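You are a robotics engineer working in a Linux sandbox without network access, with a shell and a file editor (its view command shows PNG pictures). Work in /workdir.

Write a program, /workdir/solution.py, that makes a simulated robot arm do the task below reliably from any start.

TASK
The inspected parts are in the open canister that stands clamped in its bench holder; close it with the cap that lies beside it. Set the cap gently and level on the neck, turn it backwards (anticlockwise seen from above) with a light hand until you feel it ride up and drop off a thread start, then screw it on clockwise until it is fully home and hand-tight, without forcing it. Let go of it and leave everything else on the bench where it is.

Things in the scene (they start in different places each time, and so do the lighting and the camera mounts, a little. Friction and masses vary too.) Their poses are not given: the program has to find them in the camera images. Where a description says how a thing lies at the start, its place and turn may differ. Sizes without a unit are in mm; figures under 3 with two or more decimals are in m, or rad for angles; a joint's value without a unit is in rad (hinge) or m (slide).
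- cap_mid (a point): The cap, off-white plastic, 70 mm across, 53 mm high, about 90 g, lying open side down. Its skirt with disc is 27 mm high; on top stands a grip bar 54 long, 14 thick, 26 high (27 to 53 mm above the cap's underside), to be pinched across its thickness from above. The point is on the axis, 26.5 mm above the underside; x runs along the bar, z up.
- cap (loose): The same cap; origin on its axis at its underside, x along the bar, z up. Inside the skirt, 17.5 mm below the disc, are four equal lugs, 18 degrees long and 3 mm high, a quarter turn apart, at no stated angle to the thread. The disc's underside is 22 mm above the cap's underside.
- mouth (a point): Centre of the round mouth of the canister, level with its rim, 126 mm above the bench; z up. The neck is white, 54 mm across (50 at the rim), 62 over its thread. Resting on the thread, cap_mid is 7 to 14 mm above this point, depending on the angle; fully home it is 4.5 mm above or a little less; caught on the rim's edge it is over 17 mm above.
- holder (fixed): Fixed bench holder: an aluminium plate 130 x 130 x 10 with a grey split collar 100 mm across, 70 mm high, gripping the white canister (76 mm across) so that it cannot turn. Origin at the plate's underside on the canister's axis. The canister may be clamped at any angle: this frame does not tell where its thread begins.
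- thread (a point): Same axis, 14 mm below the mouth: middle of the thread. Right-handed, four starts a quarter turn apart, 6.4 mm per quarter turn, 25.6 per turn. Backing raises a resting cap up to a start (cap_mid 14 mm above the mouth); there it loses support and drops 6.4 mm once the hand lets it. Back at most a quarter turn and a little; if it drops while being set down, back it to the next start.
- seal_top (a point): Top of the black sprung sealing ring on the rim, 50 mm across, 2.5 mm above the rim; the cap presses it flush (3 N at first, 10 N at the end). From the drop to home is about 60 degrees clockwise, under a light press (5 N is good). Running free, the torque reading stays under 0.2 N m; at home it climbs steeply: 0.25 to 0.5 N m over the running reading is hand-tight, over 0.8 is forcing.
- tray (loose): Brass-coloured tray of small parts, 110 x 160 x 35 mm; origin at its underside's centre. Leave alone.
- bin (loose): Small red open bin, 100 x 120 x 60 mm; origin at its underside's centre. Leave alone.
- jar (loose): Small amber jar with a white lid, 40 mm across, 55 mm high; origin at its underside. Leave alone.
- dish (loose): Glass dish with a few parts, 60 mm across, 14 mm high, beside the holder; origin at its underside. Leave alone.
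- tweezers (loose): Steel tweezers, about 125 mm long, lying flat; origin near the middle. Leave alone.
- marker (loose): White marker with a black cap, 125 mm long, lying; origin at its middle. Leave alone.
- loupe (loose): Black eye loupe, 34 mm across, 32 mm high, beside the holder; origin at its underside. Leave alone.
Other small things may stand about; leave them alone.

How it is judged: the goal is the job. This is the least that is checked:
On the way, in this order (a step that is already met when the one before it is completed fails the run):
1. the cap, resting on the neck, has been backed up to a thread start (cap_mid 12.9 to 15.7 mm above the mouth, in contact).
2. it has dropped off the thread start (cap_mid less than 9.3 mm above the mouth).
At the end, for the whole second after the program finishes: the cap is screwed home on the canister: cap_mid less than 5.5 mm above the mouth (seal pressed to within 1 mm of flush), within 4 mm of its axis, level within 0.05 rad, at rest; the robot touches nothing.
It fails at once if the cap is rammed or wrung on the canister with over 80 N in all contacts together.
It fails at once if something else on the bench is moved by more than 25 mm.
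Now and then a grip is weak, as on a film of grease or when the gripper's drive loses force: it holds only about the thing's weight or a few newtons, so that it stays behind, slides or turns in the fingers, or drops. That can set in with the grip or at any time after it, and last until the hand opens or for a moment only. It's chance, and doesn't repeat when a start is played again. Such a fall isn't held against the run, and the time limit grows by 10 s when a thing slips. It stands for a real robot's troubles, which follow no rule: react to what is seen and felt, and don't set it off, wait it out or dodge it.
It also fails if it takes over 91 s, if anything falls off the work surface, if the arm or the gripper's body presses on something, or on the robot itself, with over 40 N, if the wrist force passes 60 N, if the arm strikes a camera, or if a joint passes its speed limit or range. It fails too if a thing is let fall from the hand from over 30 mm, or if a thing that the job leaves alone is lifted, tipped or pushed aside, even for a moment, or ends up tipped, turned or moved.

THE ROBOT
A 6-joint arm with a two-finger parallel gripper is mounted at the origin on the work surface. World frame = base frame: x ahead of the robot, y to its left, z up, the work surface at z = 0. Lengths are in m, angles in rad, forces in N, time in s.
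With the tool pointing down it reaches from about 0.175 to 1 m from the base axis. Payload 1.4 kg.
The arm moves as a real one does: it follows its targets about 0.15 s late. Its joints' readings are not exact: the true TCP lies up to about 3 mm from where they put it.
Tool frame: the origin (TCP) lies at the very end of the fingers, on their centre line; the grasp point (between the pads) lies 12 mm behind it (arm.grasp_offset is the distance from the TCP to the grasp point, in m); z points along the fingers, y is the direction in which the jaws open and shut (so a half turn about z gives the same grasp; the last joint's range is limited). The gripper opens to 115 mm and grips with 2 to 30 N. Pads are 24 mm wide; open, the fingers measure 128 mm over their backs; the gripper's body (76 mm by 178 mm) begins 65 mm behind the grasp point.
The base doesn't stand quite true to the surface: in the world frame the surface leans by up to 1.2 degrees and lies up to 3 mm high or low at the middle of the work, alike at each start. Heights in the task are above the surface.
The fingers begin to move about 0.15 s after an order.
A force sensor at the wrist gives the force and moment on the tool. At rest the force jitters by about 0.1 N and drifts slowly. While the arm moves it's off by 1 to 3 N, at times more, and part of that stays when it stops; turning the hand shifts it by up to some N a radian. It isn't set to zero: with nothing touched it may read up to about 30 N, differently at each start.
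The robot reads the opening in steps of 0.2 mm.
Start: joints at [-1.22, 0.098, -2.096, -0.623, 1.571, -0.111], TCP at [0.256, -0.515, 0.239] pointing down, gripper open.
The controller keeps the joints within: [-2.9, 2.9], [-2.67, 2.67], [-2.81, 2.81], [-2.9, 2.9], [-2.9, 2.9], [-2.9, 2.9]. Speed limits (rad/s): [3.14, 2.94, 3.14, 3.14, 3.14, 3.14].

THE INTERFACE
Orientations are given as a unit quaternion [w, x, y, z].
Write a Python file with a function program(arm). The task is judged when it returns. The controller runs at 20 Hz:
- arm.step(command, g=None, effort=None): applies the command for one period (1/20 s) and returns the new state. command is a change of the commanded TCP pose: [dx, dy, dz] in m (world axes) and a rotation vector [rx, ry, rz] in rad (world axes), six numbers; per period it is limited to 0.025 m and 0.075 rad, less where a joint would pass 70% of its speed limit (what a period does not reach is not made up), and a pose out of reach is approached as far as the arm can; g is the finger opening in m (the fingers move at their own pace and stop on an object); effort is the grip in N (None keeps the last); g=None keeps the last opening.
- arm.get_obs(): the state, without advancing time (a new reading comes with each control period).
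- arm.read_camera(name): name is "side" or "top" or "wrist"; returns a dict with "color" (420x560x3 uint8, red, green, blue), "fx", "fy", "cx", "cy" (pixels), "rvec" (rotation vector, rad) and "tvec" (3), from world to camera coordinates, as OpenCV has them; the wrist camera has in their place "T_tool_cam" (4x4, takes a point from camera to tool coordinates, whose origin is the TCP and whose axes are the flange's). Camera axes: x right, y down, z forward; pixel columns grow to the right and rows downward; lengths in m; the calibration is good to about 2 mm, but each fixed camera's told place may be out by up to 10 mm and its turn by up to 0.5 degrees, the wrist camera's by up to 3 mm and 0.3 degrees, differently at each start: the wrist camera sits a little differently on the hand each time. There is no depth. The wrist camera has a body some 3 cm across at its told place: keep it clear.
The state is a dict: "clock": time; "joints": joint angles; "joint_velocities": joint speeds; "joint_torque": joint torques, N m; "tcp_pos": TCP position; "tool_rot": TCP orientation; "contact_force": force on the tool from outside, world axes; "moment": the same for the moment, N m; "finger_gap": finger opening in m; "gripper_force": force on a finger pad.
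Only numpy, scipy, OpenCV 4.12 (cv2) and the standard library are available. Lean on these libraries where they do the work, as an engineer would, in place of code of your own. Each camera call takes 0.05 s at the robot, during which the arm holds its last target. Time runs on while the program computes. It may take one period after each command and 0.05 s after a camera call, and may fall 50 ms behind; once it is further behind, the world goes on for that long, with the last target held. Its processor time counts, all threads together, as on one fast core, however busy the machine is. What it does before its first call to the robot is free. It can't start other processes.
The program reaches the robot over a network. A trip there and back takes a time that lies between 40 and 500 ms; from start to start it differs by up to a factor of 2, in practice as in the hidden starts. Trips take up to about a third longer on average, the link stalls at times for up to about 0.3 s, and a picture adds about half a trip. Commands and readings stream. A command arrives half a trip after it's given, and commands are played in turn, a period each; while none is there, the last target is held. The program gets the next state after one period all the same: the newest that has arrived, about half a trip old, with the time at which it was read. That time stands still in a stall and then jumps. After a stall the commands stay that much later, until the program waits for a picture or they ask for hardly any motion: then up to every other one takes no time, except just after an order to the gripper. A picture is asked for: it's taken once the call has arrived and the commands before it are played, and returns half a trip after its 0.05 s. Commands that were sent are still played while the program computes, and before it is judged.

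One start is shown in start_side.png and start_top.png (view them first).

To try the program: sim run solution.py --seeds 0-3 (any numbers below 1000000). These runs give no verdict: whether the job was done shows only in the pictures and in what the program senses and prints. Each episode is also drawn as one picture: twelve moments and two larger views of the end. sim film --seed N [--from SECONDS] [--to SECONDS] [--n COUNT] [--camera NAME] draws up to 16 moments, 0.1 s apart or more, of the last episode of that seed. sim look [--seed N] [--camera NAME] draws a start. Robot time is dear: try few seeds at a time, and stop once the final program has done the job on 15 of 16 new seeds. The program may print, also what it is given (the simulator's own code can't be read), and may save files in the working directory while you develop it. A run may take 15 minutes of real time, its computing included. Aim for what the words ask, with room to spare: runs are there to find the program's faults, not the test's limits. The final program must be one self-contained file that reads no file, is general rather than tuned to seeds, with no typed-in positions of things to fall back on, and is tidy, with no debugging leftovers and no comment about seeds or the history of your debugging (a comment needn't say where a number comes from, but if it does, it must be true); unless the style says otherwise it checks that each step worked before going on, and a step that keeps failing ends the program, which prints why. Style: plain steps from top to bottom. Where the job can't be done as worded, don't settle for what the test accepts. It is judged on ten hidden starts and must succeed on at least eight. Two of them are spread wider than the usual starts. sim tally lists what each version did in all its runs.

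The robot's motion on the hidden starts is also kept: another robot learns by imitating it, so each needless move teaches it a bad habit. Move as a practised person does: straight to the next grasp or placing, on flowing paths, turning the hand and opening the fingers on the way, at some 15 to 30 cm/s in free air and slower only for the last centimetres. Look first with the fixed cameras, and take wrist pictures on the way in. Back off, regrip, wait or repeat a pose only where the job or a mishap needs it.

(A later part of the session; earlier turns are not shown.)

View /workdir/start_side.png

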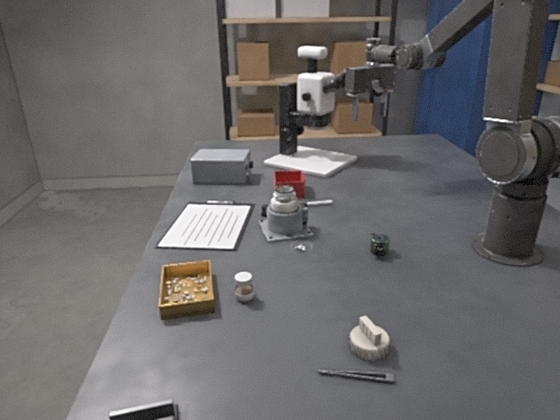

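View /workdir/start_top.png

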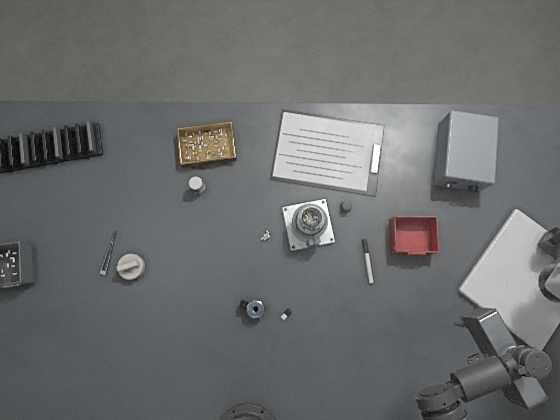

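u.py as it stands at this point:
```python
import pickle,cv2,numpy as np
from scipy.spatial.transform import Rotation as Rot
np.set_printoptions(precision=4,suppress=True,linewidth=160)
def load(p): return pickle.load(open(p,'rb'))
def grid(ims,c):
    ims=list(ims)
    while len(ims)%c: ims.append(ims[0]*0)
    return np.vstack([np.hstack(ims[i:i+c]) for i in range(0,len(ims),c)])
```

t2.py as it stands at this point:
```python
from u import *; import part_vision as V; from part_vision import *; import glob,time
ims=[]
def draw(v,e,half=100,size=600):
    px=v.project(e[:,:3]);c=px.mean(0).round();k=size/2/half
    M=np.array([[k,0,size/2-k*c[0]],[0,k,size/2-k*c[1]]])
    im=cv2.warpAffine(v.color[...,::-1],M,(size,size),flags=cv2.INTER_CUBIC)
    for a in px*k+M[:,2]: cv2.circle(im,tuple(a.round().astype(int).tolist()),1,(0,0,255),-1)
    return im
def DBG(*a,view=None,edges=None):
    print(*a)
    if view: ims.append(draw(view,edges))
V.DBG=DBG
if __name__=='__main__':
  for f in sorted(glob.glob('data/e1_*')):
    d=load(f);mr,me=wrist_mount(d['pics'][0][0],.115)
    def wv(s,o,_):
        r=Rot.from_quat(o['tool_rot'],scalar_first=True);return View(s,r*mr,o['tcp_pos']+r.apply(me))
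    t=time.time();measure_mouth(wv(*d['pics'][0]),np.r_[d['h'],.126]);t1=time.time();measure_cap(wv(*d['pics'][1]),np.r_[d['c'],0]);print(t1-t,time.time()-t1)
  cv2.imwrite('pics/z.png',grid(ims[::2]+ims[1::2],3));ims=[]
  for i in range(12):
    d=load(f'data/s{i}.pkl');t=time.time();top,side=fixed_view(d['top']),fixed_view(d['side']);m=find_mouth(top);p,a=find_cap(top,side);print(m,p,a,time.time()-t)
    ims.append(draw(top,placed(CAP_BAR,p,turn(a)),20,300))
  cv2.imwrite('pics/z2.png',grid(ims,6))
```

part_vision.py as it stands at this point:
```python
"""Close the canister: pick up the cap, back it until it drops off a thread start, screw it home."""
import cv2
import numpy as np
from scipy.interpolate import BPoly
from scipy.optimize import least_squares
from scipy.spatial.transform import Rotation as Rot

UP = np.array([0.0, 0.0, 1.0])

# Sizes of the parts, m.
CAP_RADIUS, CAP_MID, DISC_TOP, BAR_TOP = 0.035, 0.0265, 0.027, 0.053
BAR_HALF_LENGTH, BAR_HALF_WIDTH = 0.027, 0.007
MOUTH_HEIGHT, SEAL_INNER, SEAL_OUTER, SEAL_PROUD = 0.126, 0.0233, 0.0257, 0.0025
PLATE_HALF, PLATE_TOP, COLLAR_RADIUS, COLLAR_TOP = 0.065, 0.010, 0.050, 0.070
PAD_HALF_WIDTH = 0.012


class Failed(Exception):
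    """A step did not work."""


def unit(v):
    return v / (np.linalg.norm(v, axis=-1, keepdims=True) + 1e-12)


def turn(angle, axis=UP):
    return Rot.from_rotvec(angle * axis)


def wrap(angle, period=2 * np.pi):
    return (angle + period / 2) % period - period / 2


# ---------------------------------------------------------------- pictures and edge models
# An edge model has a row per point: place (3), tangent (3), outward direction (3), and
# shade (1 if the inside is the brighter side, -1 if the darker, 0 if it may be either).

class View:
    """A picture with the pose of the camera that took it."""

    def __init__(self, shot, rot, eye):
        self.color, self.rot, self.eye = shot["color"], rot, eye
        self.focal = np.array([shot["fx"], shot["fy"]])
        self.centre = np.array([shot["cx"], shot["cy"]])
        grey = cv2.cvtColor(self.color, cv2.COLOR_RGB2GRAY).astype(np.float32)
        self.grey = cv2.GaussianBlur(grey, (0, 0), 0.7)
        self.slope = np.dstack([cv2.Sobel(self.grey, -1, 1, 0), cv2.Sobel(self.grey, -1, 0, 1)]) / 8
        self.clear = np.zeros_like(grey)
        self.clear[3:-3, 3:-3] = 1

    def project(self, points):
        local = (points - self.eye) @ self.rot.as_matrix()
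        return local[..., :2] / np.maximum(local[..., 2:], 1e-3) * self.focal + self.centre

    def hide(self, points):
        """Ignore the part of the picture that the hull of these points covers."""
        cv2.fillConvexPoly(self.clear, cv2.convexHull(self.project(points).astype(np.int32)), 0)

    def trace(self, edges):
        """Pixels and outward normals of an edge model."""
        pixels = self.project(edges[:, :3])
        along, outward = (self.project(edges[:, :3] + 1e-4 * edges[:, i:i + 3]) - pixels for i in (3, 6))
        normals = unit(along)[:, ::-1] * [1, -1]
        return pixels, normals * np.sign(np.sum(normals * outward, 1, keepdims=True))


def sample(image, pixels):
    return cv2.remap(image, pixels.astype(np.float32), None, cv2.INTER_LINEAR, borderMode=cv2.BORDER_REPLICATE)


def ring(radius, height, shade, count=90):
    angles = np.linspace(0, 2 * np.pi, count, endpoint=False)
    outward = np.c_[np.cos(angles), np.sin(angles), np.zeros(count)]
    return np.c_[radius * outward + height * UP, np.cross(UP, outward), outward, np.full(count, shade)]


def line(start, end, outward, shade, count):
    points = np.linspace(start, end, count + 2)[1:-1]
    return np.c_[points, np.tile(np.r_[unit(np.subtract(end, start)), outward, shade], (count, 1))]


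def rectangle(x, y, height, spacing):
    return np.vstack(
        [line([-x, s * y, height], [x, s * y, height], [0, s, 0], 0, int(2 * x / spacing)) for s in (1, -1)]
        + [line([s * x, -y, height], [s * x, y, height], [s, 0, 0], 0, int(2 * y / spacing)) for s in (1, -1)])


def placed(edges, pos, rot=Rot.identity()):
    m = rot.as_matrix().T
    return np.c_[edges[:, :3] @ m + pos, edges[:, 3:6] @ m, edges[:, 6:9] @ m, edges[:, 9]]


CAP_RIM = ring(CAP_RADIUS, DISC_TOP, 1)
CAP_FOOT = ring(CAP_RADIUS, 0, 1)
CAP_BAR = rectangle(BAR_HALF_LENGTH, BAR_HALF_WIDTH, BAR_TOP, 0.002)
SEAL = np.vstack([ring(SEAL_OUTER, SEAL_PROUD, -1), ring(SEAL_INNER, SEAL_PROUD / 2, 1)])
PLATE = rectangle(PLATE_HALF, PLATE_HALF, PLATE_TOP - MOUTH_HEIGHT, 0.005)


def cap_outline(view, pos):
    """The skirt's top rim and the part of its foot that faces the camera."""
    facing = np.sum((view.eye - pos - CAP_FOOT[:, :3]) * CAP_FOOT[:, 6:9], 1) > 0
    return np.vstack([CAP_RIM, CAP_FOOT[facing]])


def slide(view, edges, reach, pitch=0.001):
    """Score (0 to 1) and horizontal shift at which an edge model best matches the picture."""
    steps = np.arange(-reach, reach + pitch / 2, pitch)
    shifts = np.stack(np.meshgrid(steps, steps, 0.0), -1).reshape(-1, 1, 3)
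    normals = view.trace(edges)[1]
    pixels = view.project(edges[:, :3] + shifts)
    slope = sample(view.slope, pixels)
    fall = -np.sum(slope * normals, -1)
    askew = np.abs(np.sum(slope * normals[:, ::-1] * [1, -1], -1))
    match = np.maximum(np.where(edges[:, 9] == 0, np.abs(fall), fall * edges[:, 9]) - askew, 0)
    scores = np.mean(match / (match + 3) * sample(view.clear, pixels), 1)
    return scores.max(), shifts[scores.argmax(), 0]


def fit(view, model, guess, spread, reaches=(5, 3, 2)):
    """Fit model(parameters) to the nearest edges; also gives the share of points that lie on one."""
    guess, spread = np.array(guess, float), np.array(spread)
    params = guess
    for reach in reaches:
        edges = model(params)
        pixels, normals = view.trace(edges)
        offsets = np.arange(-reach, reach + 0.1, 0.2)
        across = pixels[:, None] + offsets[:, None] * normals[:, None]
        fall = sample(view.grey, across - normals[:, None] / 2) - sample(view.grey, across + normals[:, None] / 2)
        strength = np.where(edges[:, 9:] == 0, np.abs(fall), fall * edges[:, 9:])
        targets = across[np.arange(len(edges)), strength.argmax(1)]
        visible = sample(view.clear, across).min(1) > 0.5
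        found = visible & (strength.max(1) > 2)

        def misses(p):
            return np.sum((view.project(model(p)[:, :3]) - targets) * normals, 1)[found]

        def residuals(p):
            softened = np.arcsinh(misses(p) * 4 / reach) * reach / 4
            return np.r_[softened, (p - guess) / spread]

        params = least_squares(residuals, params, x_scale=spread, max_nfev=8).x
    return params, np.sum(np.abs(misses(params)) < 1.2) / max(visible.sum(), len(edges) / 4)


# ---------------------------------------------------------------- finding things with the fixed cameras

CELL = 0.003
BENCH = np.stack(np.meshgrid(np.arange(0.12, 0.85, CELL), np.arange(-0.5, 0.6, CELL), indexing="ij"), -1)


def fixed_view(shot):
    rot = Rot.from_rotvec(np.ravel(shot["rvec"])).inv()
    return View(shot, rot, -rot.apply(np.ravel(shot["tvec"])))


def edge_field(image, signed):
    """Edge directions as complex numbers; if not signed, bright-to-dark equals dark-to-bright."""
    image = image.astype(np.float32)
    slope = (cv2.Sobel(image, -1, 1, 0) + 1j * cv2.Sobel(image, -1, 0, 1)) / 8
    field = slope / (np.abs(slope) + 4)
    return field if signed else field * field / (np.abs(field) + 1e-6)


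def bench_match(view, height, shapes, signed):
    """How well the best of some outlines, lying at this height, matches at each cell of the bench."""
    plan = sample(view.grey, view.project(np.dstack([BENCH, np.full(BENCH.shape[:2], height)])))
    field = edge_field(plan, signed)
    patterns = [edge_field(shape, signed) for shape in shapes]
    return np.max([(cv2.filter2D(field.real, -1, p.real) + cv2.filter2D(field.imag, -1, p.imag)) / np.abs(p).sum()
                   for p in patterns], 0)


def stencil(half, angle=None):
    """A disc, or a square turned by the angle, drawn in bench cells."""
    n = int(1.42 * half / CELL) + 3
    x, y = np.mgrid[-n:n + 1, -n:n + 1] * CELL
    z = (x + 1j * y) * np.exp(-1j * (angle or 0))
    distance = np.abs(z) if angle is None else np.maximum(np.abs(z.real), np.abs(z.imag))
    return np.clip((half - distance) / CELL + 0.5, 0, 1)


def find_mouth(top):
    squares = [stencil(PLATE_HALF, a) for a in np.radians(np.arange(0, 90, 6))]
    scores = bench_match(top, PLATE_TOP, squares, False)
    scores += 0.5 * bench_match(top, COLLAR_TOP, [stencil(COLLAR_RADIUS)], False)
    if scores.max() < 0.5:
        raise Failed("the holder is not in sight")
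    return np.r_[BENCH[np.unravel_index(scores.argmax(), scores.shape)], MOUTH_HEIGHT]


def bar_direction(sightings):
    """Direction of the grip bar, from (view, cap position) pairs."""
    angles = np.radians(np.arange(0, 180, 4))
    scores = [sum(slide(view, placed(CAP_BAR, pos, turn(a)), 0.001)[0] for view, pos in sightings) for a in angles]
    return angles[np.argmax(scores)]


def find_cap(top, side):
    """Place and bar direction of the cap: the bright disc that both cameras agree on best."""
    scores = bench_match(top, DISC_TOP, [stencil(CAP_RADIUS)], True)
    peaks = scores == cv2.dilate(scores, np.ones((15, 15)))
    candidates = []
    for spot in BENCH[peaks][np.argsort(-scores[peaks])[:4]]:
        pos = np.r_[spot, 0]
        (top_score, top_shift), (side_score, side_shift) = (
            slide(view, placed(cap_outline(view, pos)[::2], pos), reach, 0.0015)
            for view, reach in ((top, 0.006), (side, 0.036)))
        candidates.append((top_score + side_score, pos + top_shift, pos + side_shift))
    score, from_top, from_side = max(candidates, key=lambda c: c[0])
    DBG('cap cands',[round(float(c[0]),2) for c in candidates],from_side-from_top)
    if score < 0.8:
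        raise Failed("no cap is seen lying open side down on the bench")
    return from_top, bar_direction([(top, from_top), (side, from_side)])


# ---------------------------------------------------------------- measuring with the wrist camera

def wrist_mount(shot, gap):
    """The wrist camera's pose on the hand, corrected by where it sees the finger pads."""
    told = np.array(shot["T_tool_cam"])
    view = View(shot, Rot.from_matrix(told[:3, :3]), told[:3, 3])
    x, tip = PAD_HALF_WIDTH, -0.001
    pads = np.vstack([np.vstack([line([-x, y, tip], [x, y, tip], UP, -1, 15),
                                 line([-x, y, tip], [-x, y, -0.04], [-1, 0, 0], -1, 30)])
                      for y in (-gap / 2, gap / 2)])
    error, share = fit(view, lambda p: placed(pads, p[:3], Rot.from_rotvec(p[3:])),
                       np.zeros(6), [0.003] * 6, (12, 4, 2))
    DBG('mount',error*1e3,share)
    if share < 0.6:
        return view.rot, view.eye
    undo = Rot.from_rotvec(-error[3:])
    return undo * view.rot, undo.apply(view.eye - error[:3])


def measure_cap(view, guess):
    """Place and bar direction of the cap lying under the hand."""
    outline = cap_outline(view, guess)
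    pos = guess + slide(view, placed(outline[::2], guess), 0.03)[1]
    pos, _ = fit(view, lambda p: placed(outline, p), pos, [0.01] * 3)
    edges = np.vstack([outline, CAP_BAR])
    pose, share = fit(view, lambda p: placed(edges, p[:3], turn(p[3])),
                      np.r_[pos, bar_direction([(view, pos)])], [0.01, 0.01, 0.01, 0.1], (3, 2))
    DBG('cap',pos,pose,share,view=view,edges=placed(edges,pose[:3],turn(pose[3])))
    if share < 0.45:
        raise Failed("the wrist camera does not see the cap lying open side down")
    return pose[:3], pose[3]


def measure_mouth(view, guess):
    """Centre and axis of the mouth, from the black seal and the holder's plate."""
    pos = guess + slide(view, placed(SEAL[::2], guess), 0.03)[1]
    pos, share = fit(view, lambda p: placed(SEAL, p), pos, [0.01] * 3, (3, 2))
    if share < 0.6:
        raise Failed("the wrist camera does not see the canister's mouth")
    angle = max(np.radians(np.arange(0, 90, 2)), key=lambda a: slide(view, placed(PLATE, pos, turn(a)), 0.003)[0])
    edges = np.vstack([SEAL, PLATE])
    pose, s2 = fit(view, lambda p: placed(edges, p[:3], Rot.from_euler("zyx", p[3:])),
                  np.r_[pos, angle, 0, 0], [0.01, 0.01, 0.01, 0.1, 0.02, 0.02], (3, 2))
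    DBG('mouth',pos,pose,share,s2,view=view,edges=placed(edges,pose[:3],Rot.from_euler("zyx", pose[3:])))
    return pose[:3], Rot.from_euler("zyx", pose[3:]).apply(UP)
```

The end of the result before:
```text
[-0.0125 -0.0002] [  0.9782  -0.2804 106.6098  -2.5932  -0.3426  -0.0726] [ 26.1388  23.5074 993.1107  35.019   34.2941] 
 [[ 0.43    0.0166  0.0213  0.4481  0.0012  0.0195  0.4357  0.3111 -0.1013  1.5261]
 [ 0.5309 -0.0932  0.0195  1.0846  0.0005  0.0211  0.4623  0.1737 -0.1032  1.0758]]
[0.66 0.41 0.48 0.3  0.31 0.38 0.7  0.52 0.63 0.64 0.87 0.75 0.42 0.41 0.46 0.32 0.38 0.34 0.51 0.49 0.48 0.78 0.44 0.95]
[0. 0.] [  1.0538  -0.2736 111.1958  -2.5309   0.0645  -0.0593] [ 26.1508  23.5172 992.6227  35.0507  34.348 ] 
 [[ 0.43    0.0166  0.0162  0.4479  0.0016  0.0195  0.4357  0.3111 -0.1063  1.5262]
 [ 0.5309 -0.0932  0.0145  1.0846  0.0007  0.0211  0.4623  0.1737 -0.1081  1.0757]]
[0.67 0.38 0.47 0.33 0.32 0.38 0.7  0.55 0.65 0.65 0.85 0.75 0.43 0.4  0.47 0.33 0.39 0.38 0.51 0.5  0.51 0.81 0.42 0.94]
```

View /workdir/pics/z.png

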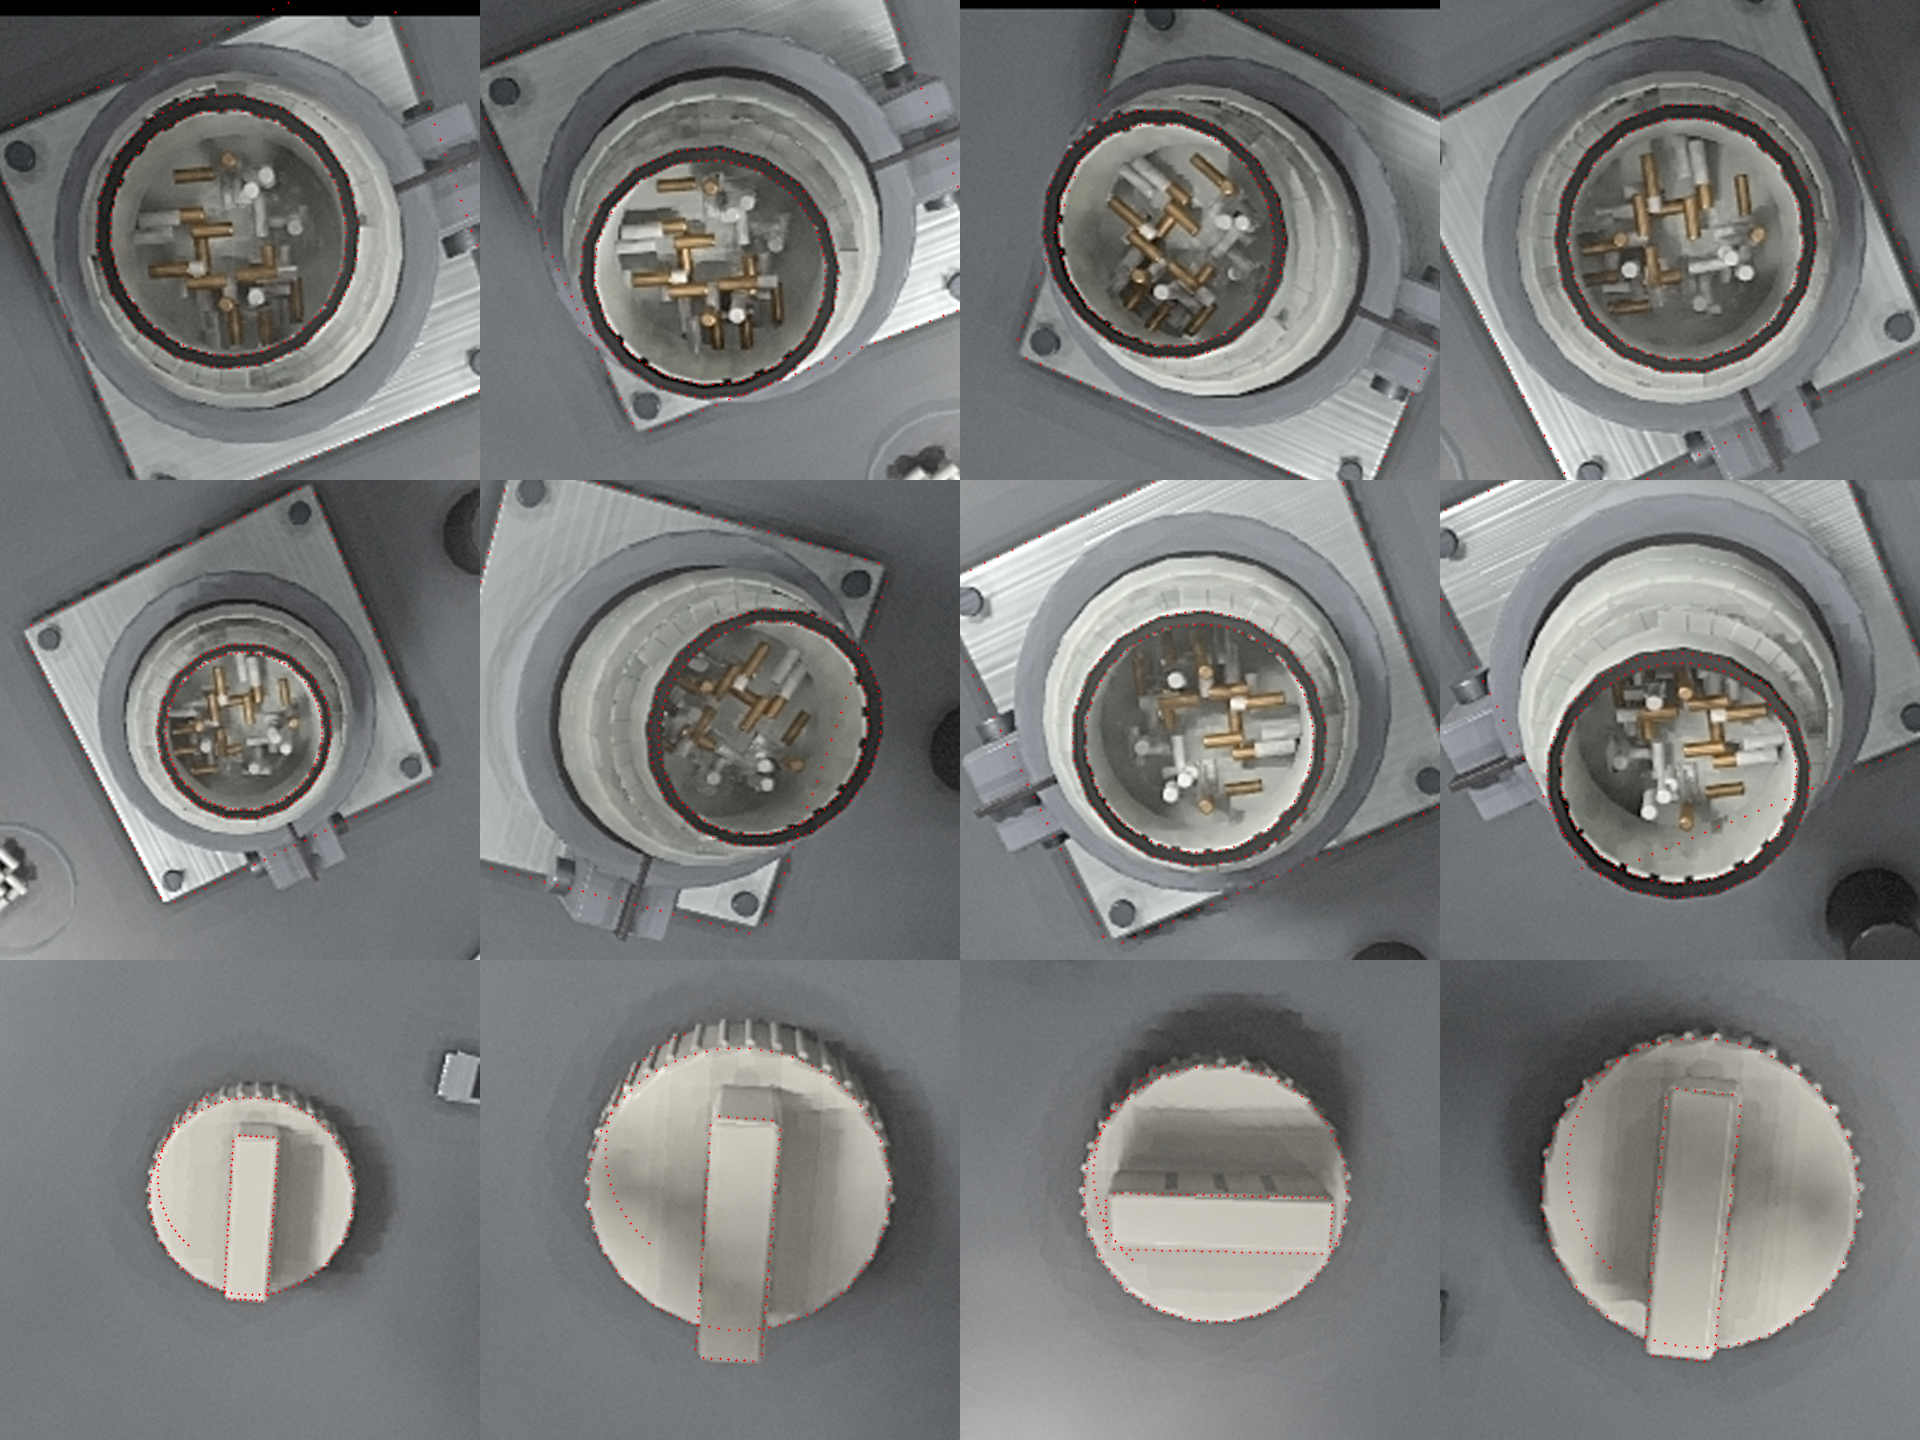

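```bash
cd /workdir; python3 - <<'E'
s=open('part_vision.py').read()
s=s.replace("0.126, 0.0233, 0.0257, 0.0025","0.126, 0.0235, 0.0261, 0.0025").replace("= 0.065, 0.010,","= 0.0646, 0.010,").replace("PAD_HALF_WIDTH = 0.012","PAD_HALF_WIDTH, PAD_SETBACK = 0.011, 0.0003  # the finger pads' outline as the wrist camera sees it")
a=s.index("    x, tip = PAD");b=s.index("def measure_mouth")
s=s[:a]+'''    x, half_gap = PAD_HALF_WIDTH, gap / 2 + PAD_SETBACK
    pads = np.vstack([np.vstack([line([-x, y, 0], [x, y, 0], UP, -1, 15),
                                 line([-x, y, 0], [-x, y, -0.04], [-1, 0, 0], -1, 30)])
                      for y in (-half_gap, half_gap)])
    error, share = fit(view, lambda p: placed(pads, p[:3], turn(p[3])), np.zeros(4), [0.003] * 4, (12, 4, 2))
    DBG('mount',error*1e3,share)
    if share < 0.6:
        return view.rot, view.eye
    undo = turn(-error[3])
    return undo * view.rot, undo.apply(view.eye - error[:3])


def measure_cap(view, guess):
    """Place and bar direction of the cap lying under the hand."""
    pos = guess + slide(view, placed(CAP_RIM[::2], guess), 0.04)[1]
    pos, _ = fit(view, lambda p: placed(CAP_RIM, p), pos, [0.01] * 3)
    pose, share = fit(view, lambda p: placed(CAP, p[:3], turn(p[3])),
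                      np.r_[pos, bar_direction([(view, pos)])], [0.01, 0.01, 0.01, 0.1], (3, 2))
    DBG('cap',pos,pose,share,view=view,edges=placed(CAP,pose[:3],turn(pose[3])))
    if share < 0.45:
        raise Failed("the wrist camera does not see the cap lying open side down")
    return pose[:3], pose[3]


def measure_held_cap(view, pos, rot):
    """The cap's true pose between the fingers, where it can only slide and pitch, from its expected pose."""
    def model(p):
        return placed(CAP, pos + rot.apply(p[:3]), rot * Rot.from_euler("y", p[3]))

    pose, share = fit(view, model, np.zeros(4), [0.005, 0.001, 0.005, 0.003], (8, 4, 2))
    DBG('held',pose*1e3,share,fit(view, model, pose, [0.005, 0.001, 0.005, 0.1], (4, 2)),view=view,edges=model(pose))
    if share < 0.45:
        raise Failed("the cap is not seen between the fingers")
    return pos + rot.apply(pose[:3]), rot * Rot.from_euler("y", pose[3])


'''+s[b:]
s=s.replace("SEAL = np","CAP = np.vstack([CAP_RIM, CAP_BAR])\nSEAL = np").replace("guess), 0.03)","guess), 0.035)")
open('part_vision.py','w').write(s)
E
cat > part_hand.py <<'E'


# ---------------------------------------------------------------- moving the hand

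DT = 0.05
TRAVEL_SPEED, TURN_SPEED = 0.28, 1.1
OPENING, GRIP_FORCE = 0.045, 30
TIP_CLEARANCE = 0.002  # between the fingertips and the cap's disc


def pointing_down(yaw):
    return Rot.from_euler("xz", [np.pi, yaw])


def bearing(vector):
    return np.arctan2(vector[1], vector[0])


class Hand:
    """The arm, with its commanded pose (pos, rot) and its latest readings (state)."""

    def __init__(self, arm):
        self.arm, self.state = arm, arm.get_obs()
        self.pos, self.rot = self.reading()
        self.mount = wrist_mount(arm.read_camera("wrist"), self.state["finger_gap"])

    def reading(self):
        return np.array(self.state["tcp_pos"]), Rot.from_quat(self.state["tool_rot"], scalar_first=True)

    def yaw(self):
        return bearing(self.rot.apply([1, 0, 0]))

    def step(self, pos, rot, opening=None):
        change = np.r_[pos - self.pos, (rot * self.rot.inv()).as_rotvec()]
        self.state = self.arm.step(change, opening, None if opening is None else GRIP_FORCE)
        self.pos, self.rot = pos, rot
        LOG(self)

    def hold(self, periods):
        for _ in range(periods):
            self.step(self.pos, self.rot)

    def glide(self, points, rot, speed=TRAVEL_SPEED, end_speed=0.0, opening=None, watch=None):
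        """Follow the Bezier curve with these control points, easing in and out and turning on the way."""
        curve = BPoly(np.array([self.pos, *points])[:, None], [0, 1])
        knots = np.linspace(0, 1, 200)
        lengths = np.r_[0, np.cumsum(np.linalg.norm(np.diff(curve(knots), axis=0), axis=1) + 1e-9)]
        start, swing = self.rot, (rot * self.rot.inv()).as_rotvec()
        cruise = max(lengths[-1] / speed, np.linalg.norm(swing) / TURN_SPEED, 0.25)
        rate = np.convolve(np.ones(int(np.ceil(cruise / DT))), np.hanning(13)[1:-1])
        run_out = np.linspace(0, end_speed * DT / lengths[-1], len(rate))
        for done in np.cumsum(rate / rate.sum() * (1 - run_out.sum()) + run_out):
            self.step(curve(np.interp(done * lengths[-1], lengths, knots)), turn(done, swing) * start, opening)
            opening = None
            if watch:
                watch()

    def look(self):
        """A wrist picture, taken once the arm has caught up, with the fingers masked."""
        self.hold(4)
        shot = self.arm.read_camera("wrist")
        self.state = self.arm.get_obs()
        self.pos, self.rot = self.reading()
        view = View(shot, self.rot * self.mount[0], self.pos + self.rot.apply(self.mount[1]))
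        inner = self.state["finger_gap"] / 2 - 0.001
        for side in (1, -1):
            view.hide(self.pos + self.rot.apply([[x, side * y, z] for x in (-0.014, 0.014)
                                                 for y in (inner, inner + 0.01) for z in (0.001, -0.08)]))
        DBG('look',view=view)
        return view

    def set_fingers(self, opening):
        """Order an opening and wait until the fingers have stopped."""
        self.step(self.pos, self.rot, opening)
        for _ in range(40):
            self.hold(1)
            if opening == 0 and self.state["gripper_force"] > 15 or opening>0 and self.state["finger_gap"]>.022:
                break
E
cat > part_task.py <<'E'

LEAD = 0.0256 / (2 * np.pi)

class Neck:
    def __init__(self, hand, mouth, axis, cap_pos, cap_rot):
        self.hand, self.mouth, self.axis = hand, mouth, axis
        self.in_hand = hand.rot.inv().apply(cap_pos + cap_rot.apply(CAP_MID * UP) - hand.pos)
        self.level = Rot.align_vectors(axis, cap_rot.apply(UP))[0] * hand.rot
        self.shift = np.zeros(3); self.zero=None
    def pose(self, h, a):
        rot = turn(a, self.axis) * self.level
        return self.mouth + self.shift + h * self.axis - rot.apply(self.in_hand), rot
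    def step(self, h, a):
        self.h,self.a=h,a
        self.hand.step(*self.pose(h, a))
        s=self.hand.state;p,r=self.hand.reading()
        self.height=(p+r.apply(self.in_hand)-self.mouth)@self.axis
        self.angle=(r*self.level.inv()).as_rotvec()@self.axis
        f=s['contact_force']-self.zero[:3];self.press=f@self.axis;self.torque=(s['moment']-self.zero[3:])@self.axis
        side=f-self.press*self.axis
        self.shift=self.shift+unit(side)*np.clip(np.linalg.norm(side)-1,0,8)*.0002*DT
        TR(s['clock'],h*1e3,self.height*1e3,np.degrees(a),np.degrees(self.angle),self.press,self.torque,*side[:2],*self.shift[:2]*1e3,s['finger_gap']*1e3,s['gripper_force'])

def program(arm):
    top,side=fixed_view(arm.read_camera('top')),fixed_view(arm.read_camera('side'))
    hand=Hand(arm)
    mouth=find_mouth(top);cap,bar=find_cap(top,side)
    mid=max(hand.yaw(),bearing(cap)-1.1);yaw=mid+wrap(bar-mid,np.pi)
    hand.glide([np.r_[cap[:2],.24],np.r_[cap[:2],.11]],pointing_down(yaw),opening=OPENING)
    cap,bar=measure_cap(hand.look(),cap);yaw+=wrap(bar-yaw,np.pi)
    hand.glide([cap+.09*UP,cap+.07*UP,cap+(DISC_TOP+TIP_CLEARANCE)*UP],pointing_down(yaw),speed=.15)
    hand.set_fingers(0)
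    p,r=hand.reading();grot=r;depth=p[2]-cap[2]
    heading=bearing(mouth-cap)
    y2=np.clip(np.clip(yaw,heading-.5,heading+.5),bearing(mouth)-1.45,bearing(mouth)+.4)
    stop=mouth+turn(y2).apply([-.065,0,.055])
    hand.glide([hand.pos+.09*UP,hand.pos+.17*UP,np.r_[(hand.pos+stop)[:2]/2,stop[2]+.01],stop],pointing_down(y2))
    v=hand.look();zero=np.r_[hand.state['contact_force'],hand.state['moment']]
    keep=v.clear.copy()
    v.hide(placed(np.vstack([ring(.038,0,0),ring(.038,DISC_TOP,0)]),hand.pos-depth*UP)[:,:3])
    mouth,axis=measure_mouth(v,mouth);v.clear=keep
    crot=hand.rot*Rot.from_euler('x',np.pi)*Rot.from_euler('y',axis@grot.apply([1,0,0]))
    n=Neck(hand,mouth,axis,*measure_held_cap(v,hand.pos-crot.apply(depth*UP),crot));n.zero=zero
    hand.glide([n.pose(.052,0)[0],n.pose(.048,0)[0],n.pose(.030,0)[0]],n.level,speed=.15,end_speed=.012)
    n.step(.0295,0)
    while n.press<2.5 and n.h>0: n.step(n.h-DT*np.interp(n.h,[.015,.021],[.003,.012]),0)
    u=n.height-.0006;TR(-1)
    for k in range(8): n.step(u,0)
    w0=n.height;lost=0
    while n.a<2:
        a=n.a+.4*DT;u+=np.clip(n.press-4,-4,8)*.00012*DT
        n.step(u+LEAD*a,a)
        lost=lost+1 if n.press<1.2 else 0
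        if lost>=5:break
    TR(-2);top_h=n.height
    while n.press<2.5 and n.h>0: n.step(n.h-DT*.004,n.a)
    u=n.height-.0006-LEAD*n.a;TR(-3);a0=n.a
    while n.a>a0-1.8 and n.torque<.4:
        a=n.a-.15*DT;u+=np.clip(n.press-5,-4,8)*.00012*DT
        n.step(u+LEAD*a,a)
    TR(-4)
    for k in range(12): n.step(n.h,n.a)
    hand.set_fingers(OPENING)
    hand.glide([hand.pos+.07*UP],hand.rot)
    p,b=measure_cap(hand.look(),mouth-.022*UP);print('end',(p+CAP_MID*axis-mouth)*1e3)
E
cat > part_dbg.py <<'E'


import pickle,traceback
np.set_printoptions(precision=4,suppress=True,linewidth=200)
_D=dict(log=[],tr=[],views=[])
def DBG(*a,view=None,edges=None):
    if a[0]!='look': print('%.1f'%(_D['log'][-1][2]['clock'] if _D['log'] else 0),*[round(float(x),4) if isinstance(x,float) else x for x in a])
    if view: _D['views'].append((a[0],dict(color=view.color,fx=view.focal[0],fy=view.focal[1],cx=view.centre[0],cy=view.centre[1]),view.rot.as_quat(),view.eye,edges))
def LOG(h): _D['log'].append((h.pos,h.rot.as_quat(),dict(h.state)))
def TR(*a): _D['tr'].append(a)
_program=program
def program(arm):
    try: _program(arm)
    except Exception: print(traceback.format_exc())
    finally:
        import hashlib;b=pickle.dumps(_D);h=hashlib.md5(b).hexdigest()[:8];open('data/r_%s.pkl'%h,'wb').write(b);print('DUMP',h)
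E
cat > go.sh <<'E'
cd /workdir; cat part_vision.py part_hand.py part_task.py part_dbg.py $2 > dev.py
sim run dev.py --seeds $1 > last.txt; grep -v -e drawn -e DUMP -e printed: last.txt | sed 's/(forces smoothed.*limit)//'
python3 - <<'P'
import re,os
for blk in re.split(r'(?m)^(?=seed \d+:)',open('last.txt').read()):
    m=re.search(r'DUMP (\w+)',blk)
    if m: os.replace(f'data/r_{m[1]}.pkl','data/run%s.pkl'%re.match(r'seed (\d+)',blk)[1])
P
E
cat > tr.py <<'E'
import sys;from u import *
print('clock hcmd h acmd a press torque fx fy sx sy gap grip')
for k,r in enumerate(load(f'data/run{sys.argv[1]}.pkl')['tr']):
    if len(r)==1: print('---',r[0])
    elif k%int(sys.argv[2])==0: print(' '.join('%.2f'%x for x in r))
E
cat > ov.py <<'E'
import sys;from t2 import *
o=[draw(View(s,Rot.from_quat(q),eye),e,130,450) for n in sys.argv[1:] for _,s,q,eye,e in load(f'data/run{n}.pkl')['views'] if e is not None]
cv2.imwrite('pics/ov.png',grid(o,4))
E
bash go.sh 0-1; python3 tr.py 0 3; python3 ov.py 0 1
```

View /workdir/pics/ov.png

```text
seed 0: ran (29.51 s, 0.55 s of it while the program computed)
  peaks : {'wrist_N': 44.13, 'joint_speed': 0.33}
    0.0 mount [-1.5237  0.2577 -1.5743 -6.0304] 0.9667
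    0.0 cap cands [1.58, 1.06, 0.66, 0.6] [-0.012  -0.0045  0.    ]
    4.7 cap [0.4635 0.1728 0.0047] [0.4637 0.1729 0.0038 1.0813] 0.7662
    8.3 mouth [ 0.5311 -0.0938  0.1251] [ 0.5311 -0.0938  0.1253  1.0849 -0.0048  0.0223] 1.0 0.9728
    8.3 held [ 0.315  -0.4615 -2.3224 -1.4181] 0.7727 (array([ 0.0008, -0.0005, -0.0021, -0.0093]), np.float64(0.7272727272727273))
    27.6 cap [ 0.5289 -0.0927  0.1048] [ 0.5291 -0.0929  0.1045  0.092 ] 0.6732
    end [-2.2028  0.2975  5.6978]
seed 1: ran (28.82 s, 0.57 s of it while the program computed)
  peaks : {'wrist_N': 56.91, 'joint_speed': 0.29}
    0.0 mount [-1.0974 -2.66   -1.0352 -3.7438] 1.0
    0.0 cap cands [1.41, 0.76, 0.96, 0.76] [ 0.003 -0.027  0.   ]
    5.2 cap [0.4366 0.3113 0.0051] [0.4363 0.3111 0.005  1.5159] 0.7975
    8.9 mouth [0.4295 0.0159 0.1265] [ 0.4295  0.0159  0.1263  0.4499 -0.0007  0.0241] 0.9444 0.9206
    8.9 held [ 0.7691 -0.5242 -1.7529 -1.3209] 0.6966 (array([ 0.0012, -0.0005, -0.0018, -0.012 ]), np.float64(0.6853932584269663))
    27.0 cap [0.4292 0.0159 0.1119] [0.4295 0.0153 0.1113 0.1051] 0.7483
    end [-0.0528 -1.1853 11.4889]
2 run
clock hcmd h acmd a press torque fx fy sx sy gap grip
9.89 29.50 45.12 0.00 -0.18 0.37 -0.00 -1.08 -0.40 -0.00 -0.00 13.86 30.39
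10.03 27.70 34.06 0.00 -0.14 -1.32 0.00 0.16 1.53 -0.00 0.01 13.86 30.39
10.18 25.90 29.02 0.00 -0.05 0.02 -0.00 0.14 0.65 -0.00 0.01 13.86 30.39
10.32 24.10 28.80 0.00 -0.03 0.39 0.01 0.35 0.08 -0.00 0.01 13.86 30.39
10.48 22.30 26.98 0.00 -0.03 0.32 -0.00 0.46 0.22 -0.00 0.01 13.86 30.39
10.64 20.50 24.67 0.00 -0.03 0.31 0.00 0.28 -0.49 -0.00 0.01 13.86 30.39
10.76 18.94 23.27 0.00 -0.03 2.16 0.00 -0.51 0.11 -0.00 0.01 13.86 30.49
--- -1
10.88 22.27 22.20 0.00 -0.03 4.88 0.03 -1.52 1.51 -0.01 0.02 13.86 30.69
11.03 22.27 20.80 0.00 -0.03 7.67 0.01 -2.28 2.18 -0.05 0.06 13.86 30.82
11.18 22.27 19.88 0.00 -0.03 9.11 -0.00 -3.42 2.64 -0.13 0.11 13.86 30.96
11.32 22.48 21.20 2.29 -0.03 5.90 -0.03 -0.99 1.72 -0.16 0.15 13.86 30.79
11.49 22.75 21.57 5.73 -0.04 4.82 -0.04 0.66 1.58 -0.16 0.17 13.86 30.75
11.63 23.01 21.77 9.17 1.03 4.73 -0.09 1.45 3.33 -0.13 0.23 13.86 30.80
11.75 23.25 21.93 12.61 3.22 2.13 -0.09 1.87 3.64 -0.10 0.32 13.86 30.74
11.93 23.46 21.88 16.04 6.95 1.67 -0.07 3.00 3.56 -0.05 0.40 13.86 30.63
12.08 23.65 22.01 19.48 10.37 0.71 -0.05 2.63 4.01 0.02 0.49 13.86 30.58
--- -2
12.32 23.18 21.74 21.77 15.68 -0.09 0.00 -0.09 0.72 0.05 0.56 13.86 30.29
12.49 22.58 21.83 21.77 19.65 0.11 -0.00 -0.47 1.27 0.05 0.56 13.86 30.29
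12.63 21.98 22.15 21.77 21.29 0.44 0.00 -0.46 0.70 0.05 0.57 13.86 30.29
12.79 21.38 22.55 21.77 21.67 0.14 -0.00 -0.28 0.72 0.05 0.57 13.86 30.29
12.94 20.78 22.59 21.77 21.73 0.27 -0.01 -0.10 0.35 0.05 0.57 13.86 30.29
13.09 20.18 21.66 21.77 21.72 0.25 0.00 0.13 0.54 0.05 0.57 13.86 30.29
13.23 19.58 20.82 21.77 21.72 0.34 0.01 -0.10 0.46 0.05 0.57 13.86 30.31
13.37 18.98 20.39 21.77 21.72 1.51 -0.01 -0.72 0.78 0.05 0.57 13.86 30.38
--- -3
13.63 19.30 19.46 20.48 21.72 2.92 -0.01 -1.18 2.44 0.01 0.62 13.86 30.55
13.79 19.16 18.32 19.19 21.72 0.92 -0.02 -0.70 1.76 -0.00 0.66 13.86 30.42
13.93 19.00 17.94 17.90 21.11 -0.04 0.01 -2.01 1.49 -0.03 0.69 13.86 30.32
14.09 18.84 17.79 16.62 19.86 0.26 0.02 -1.99 1.52 -0.06 0.72 13.86 30.30
14.24 18.67 17.76 15.33 18.58 -0.38 0.01 -1.71 1.22 -0.09 0.74 13.86 30.30
14.38 18.51 17.91 14.04 17.42 -0.27 0.01 -1.58 1.13 -0.11 0.76 13.86 30.30
14.52 18.35 18.28 12.75 16.20 0.32 -0.01 -0.19 1.32 -0.13 0.78 13.86 30.31
14.66 18.18 18.70 11.46 15.00 -0.02 0.02 -0.52 0.22 -0.13 0.78 13.86 30.30
14.83 18.02 18.69 10.17 13.50 -0.18 0.00 -0.62 0.40 -0.13 0.78 13.86 30.29
14.99 17.86 18.61 8.88 12.15 0.12 0.01 -0.42 0.25 -0.13 0.78 13.86 30.29
15.13 17.69 18.32 7.59 10.94 0.26 0.00 -1.04 0.50 -0.13 0.78 13.86 30.29
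15.29 17.53 17.68 6.30 9.58 0.06 -0.00 -0.21 0.46 -0.13 0.78 13.86 30.29
15.42 17.36 17.37 5.01 8.50 0.60 0.01 -0.32 -0.10 -0.13 0.78 13.86 30.30
15.57 17.20 17.26 3.72 7.14 0.38 -0.01 -0.27 -0.31 -0.13 0.78 13.86 30.30
15.72 17.04 17.10 2.44 5.85 0.42 0.01 0.68 0.39 -0.13 0.78 13.86 30.30
15.88 16.87 16.92 1.15 4.49 0.10 0.00 0.30 0.53 -0.13 0.78 13.86 30.30
16.04 16.71 16.74 -0.14 3.13 0.47 0.00 0.25 0.16 -0.13 0.78 13.86 30.30
16.17 16.55 16.61 -1.43 2.06 0.31 -0.00 -0.27 0.26 -0.13 0.78 13.86 30.30
16.31 16.38 16.45 -2.72 0.84 0.56 0.01 -0.19 0.09 -0.13 0.78 13.86 30.31
16.48 16.22 16.26 -4.01 -0.66 0.19 0.01 0.13 0.60 -0.13 0.78 13.86 30.32
16.63 16.05 16.10 -5.30 -1.95 0.41 0.02 -0.05 0.89 -0.13 0.78 13.86 30.32
16.79 15.89 15.93 -6.59 -3.31 0.36 0.01 -0.26 0.89 -0.13 0.79 13.86 30.33
16.93 15.73 15.78 -7.88 -4.53 0.59 0.01 0.30 0.46 -0.13 0.79 13.86 30.34
17.09 15.57 15.60 -9.17 -5.89 1.47 0.01 -0.10 1.06 -0.13 0.79 13.86 30.35
17.23 15.41 15.43 -10.46 -7.03 0.76 0.03 -0.31 1.29 -0.13 0.80 13.86 30.36
17.39 15.25 15.22 -11.75 -8.46 0.78 0.02 -0.39 1.65 -0.14 0.82 13.86 30.37
17.51 15.08 15.07 -13.03 -9.47 0.26 0.02 -0.61 1.89 -0.14 0.84 13.86 30.38
17.67 14.92 14.88 -14.32 -10.83 0.48 0.03 -1.19 2.58 -0.16 0.89 13.86 30.38
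17.82 14.75 14.70 -15.61 -12.19 0.90 0.04 -0.57 2.92 -0.18 0.95 13.86 30.39
17.97 14.59 14.56 -16.90 -13.40 1.28 0.04 -0.75 3.63 -0.20 1.02 13.86 30.40
18.12 14.43 14.41 -18.19 -14.77 0.72 0.03 -0.74 3.33 -0.21 1.09 13.86 30.40
18.27 14.27 14.26 -19.48 -16.06 0.71 0.04 -0.71 3.17 -0.23 1.15 13.86 30.39
18.38 14.10 14.16 -20.77 -16.92 1.14 0.05 -0.27 3.34 -0.24 1.22 13.86 30.39
18.59 13.94 13.97 -22.06 -18.77 1.12 0.04 -0.91 3.38 -0.25 1.29 13.86 30.38
18.73 13.78 13.87 -23.35 -19.69 0.59 0.04 -0.65 3.18 -0.27 1.36 13.86 30.38
18.83 13.62 13.78 -24.64 -20.54 0.54 0.03 -0.68 3.70 -0.28 1.42 13.86 30.38
19.03 13.45 13.59 -25.93 -22.23 0.61 0.03 -0.51 2.46 -0.29 1.47 13.86 30.37
19.18 13.29 13.45 -27.22 -23.52 0.91 0.03 -0.73 2.22 -0.30 1.50 13.86 30.36
19.29 13.12 13.34 -28.50 -24.45 0.33 0.04 -0.48 1.97 -0.31 1.53 13.86 30.35
19.49 12.96 13.13 -29.79 -26.17 0.39 0.02 0.15 1.46 -0.31 1.55 13.86 30.34
19.62 12.80 13.00 -31.08 -27.25 0.35 0.02 0.42 1.66 -0.31 1.57 13.86 30.33
19.77 12.63 12.83 -32.37 -28.61 0.53 0.02 0.22 0.85 -0.31 1.57 13.86 30.32
19.94 12.47 12.65 -33.66 -30.04 0.32 0.01 0.06 -0.02 -0.31 1.57 13.86 30.31
20.09 12.31 12.48 -34.95 -31.32 0.12 -0.00 0.74 -0.25 -0.31 1.57 13.86 30.29
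20.23 12.14 12.29 -36.24 -32.54 0.06 -0.00 -0.09 -0.35 -0.31 1.57 13.86 30.29
20.39 11.98 12.09 -37.53 -33.89 0.43 -0.01 0.40 -0.25 -0.31 1.57 13.86 30.29
20.54 11.82 11.91 -38.82 -35.18 0.46 -0.01 0.62 -0.37 -0.31 1.57 13.86 30.29
20.67 11.65 11.77 -40.11 -36.25 -0.22 0.01 0.80 -0.34 -0.30 1.57 13.86 30.29
20.83 11.49 11.58 -41.40 -37.67 0.63 -0.00 0.25 -0.35 -0.30 1.57 13.86 30.29
20.99 11.32 11.41 -42.69 -39.03 0.34 -0.01 0.18 -0.69 -0.30 1.57 13.86 30.29
21.12 11.16 11.27 -43.97 -40.10 0.17 0.00 0.84 -0.16 -0.30 1.57 13.86 30.29
21.29 11.00 11.08 -45.26 -41.61 0.24 0.00 0.36 0.21 -0.30 1.57 13.86 30.29
21.44 10.83 10.92 -46.55 -42.91 0.60 -0.01 0.15 -0.18 -0.30 1.57 13.86 30.29
21.58 10.67 10.76 -47.84 -44.14 -0.07 0.00 0.15 0.01 -0.30 1.57 13.86 30.29
21.71 10.51 10.63 -49.13 -45.21 -0.09 -0.01 0.26 -0.51 -0.30 1.57 13.86 30.29
21.88 10.34 10.45 -50.42 -46.65 0.43 -0.00 0.56 -0.60 -0.30 1.57 13.86 30.29
22.03 10.18 10.28 -51.71 -48.01 0.61 -0.01 0.13 -0.22 -0.30 1.57 13.86 30.29
22.15 10.01 10.15 -53.00 -49.01 -0.09 -0.00 0.41 -0.38 -0.30 1.57 13.86 30.29
22.15 9.85 10.15 -54.29 -49.01 -0.09 -0.00 0.41 -0.38 -0.30 1.57 13.86 30.29
22.48 9.69 9.79 -55.58 -51.74 0.45 0.00 0.18 -0.55 -0.30 1.57 13.86 30.29
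22.63 9.52 9.69 -56.87 -52.63 0.33 -0.01 -0.03 -0.87 -0.30 1.57 13.86 30.29
22.73 9.36 9.60 -58.16 -53.41 0.66 -0.01 0.19 -0.57 -0.30 1.57 13.86 30.29
22.93 9.20 9.37 -59.44 -55.10 0.50 0.00 0.02 0.21 -0.30 1.57 13.86 30.29
23.07 9.03 9.23 -60.73 -56.24 1.05 -0.01 -0.07 -0.79 -0.30 1.57 13.86 30.29
23.23 8.87 9.06 -62.02 -57.60 0.38 0.00 -0.19 -0.34 -0.30 1.57 13.86 30.29
23.39 8.71 8.88 -63.31 -59.04 0.34 -0.01 0.35 -0.50 -0.30 1.57 13.86 30.29
23.54 8.54 8.71 -64.60 -60.33 0.22 -0.01 0.70 -0.28 -0.30 1.57 13.86 30.29
23.69 8.38 8.55 -65.89 -61.61 0.47 -0.01 -0.68 -1.05 -0.30 1.57 13.86 30.29
23.81 8.21 8.42 -67.18 -62.62 0.10 -0.01 0.84 -0.70 -0.30 1.57 13.86 30.29
23.99 8.05 8.22 -68.47 -64.19 0.08 -0.02 0.22 -0.79 -0.30 1.57 13.86 30.29
24.06 7.89 8.15 -69.76 -64.77 -0.43 -0.01 0.26 -0.57 -0.30 1.57 13.86 30.29
24.06 7.72 8.15 -71.05 -64.77 -0.43 -0.01 0.26 -0.57 -0.30 1.57 13.86 30.29
24.44 7.56 7.73 -72.34 -67.98 0.58 -0.01 0.03 -1.33 -0.30 1.56 13.86 30.29
24.59 7.40 7.61 -73.63 -69.00 1.00 -0.02 0.49 -0.57 -0.30 1.56 13.86 30.29
24.74 7.23 7.46 -74.91 -70.22 0.45 -0.03 -0.44 -1.15 -0.30 1.55 13.86 30.29
24.89 7.07 7.28 -76.20 -71.50 0.10 -0.02 0.17 -0.62 -0.30 1.55 13.86 30.29
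25.02 6.91 7.14 -77.49 -72.57 0.15 -0.02 0.18 -1.32 -0.30 1.55 13.86 30.29
25.18 6.74 6.96 -78.78 -73.93 0.27 -0.03 0.12 -1.19 -0.30 1.54 13.86 30.29
25.34 6.58 6.76 -80.07 -75.37 0.31 -0.03 -0.36 -1.04 -0.29 1.53 13.86 30.29
25.48 6.41 6.59 -81.36 -76.58 0.27 -0.02 0.46 -0.79 -0.29 1.53 13.86 30.29
--- -4
25.58 6.41 6.47 -81.36 -77.44 -0.05 -0.02 0.90 -1.31 -0.29 1.53 13.86 30.29
25.74 6.41 6.27 -81.36 -78.80 0.94 -0.02 -0.01 -0.80 -0.29 1.52 13.86 30.29
25.78 6.41 6.22 -81.36 -79.16 0.52 -0.02 0.18 -0.66 -0.29 1.52 13.86 30.29
26.02 6.41 6.03 -81.36 -81.00 0.75 -0.03 0.08 -1.20 -0.29 1.52 13.86 30.29
```

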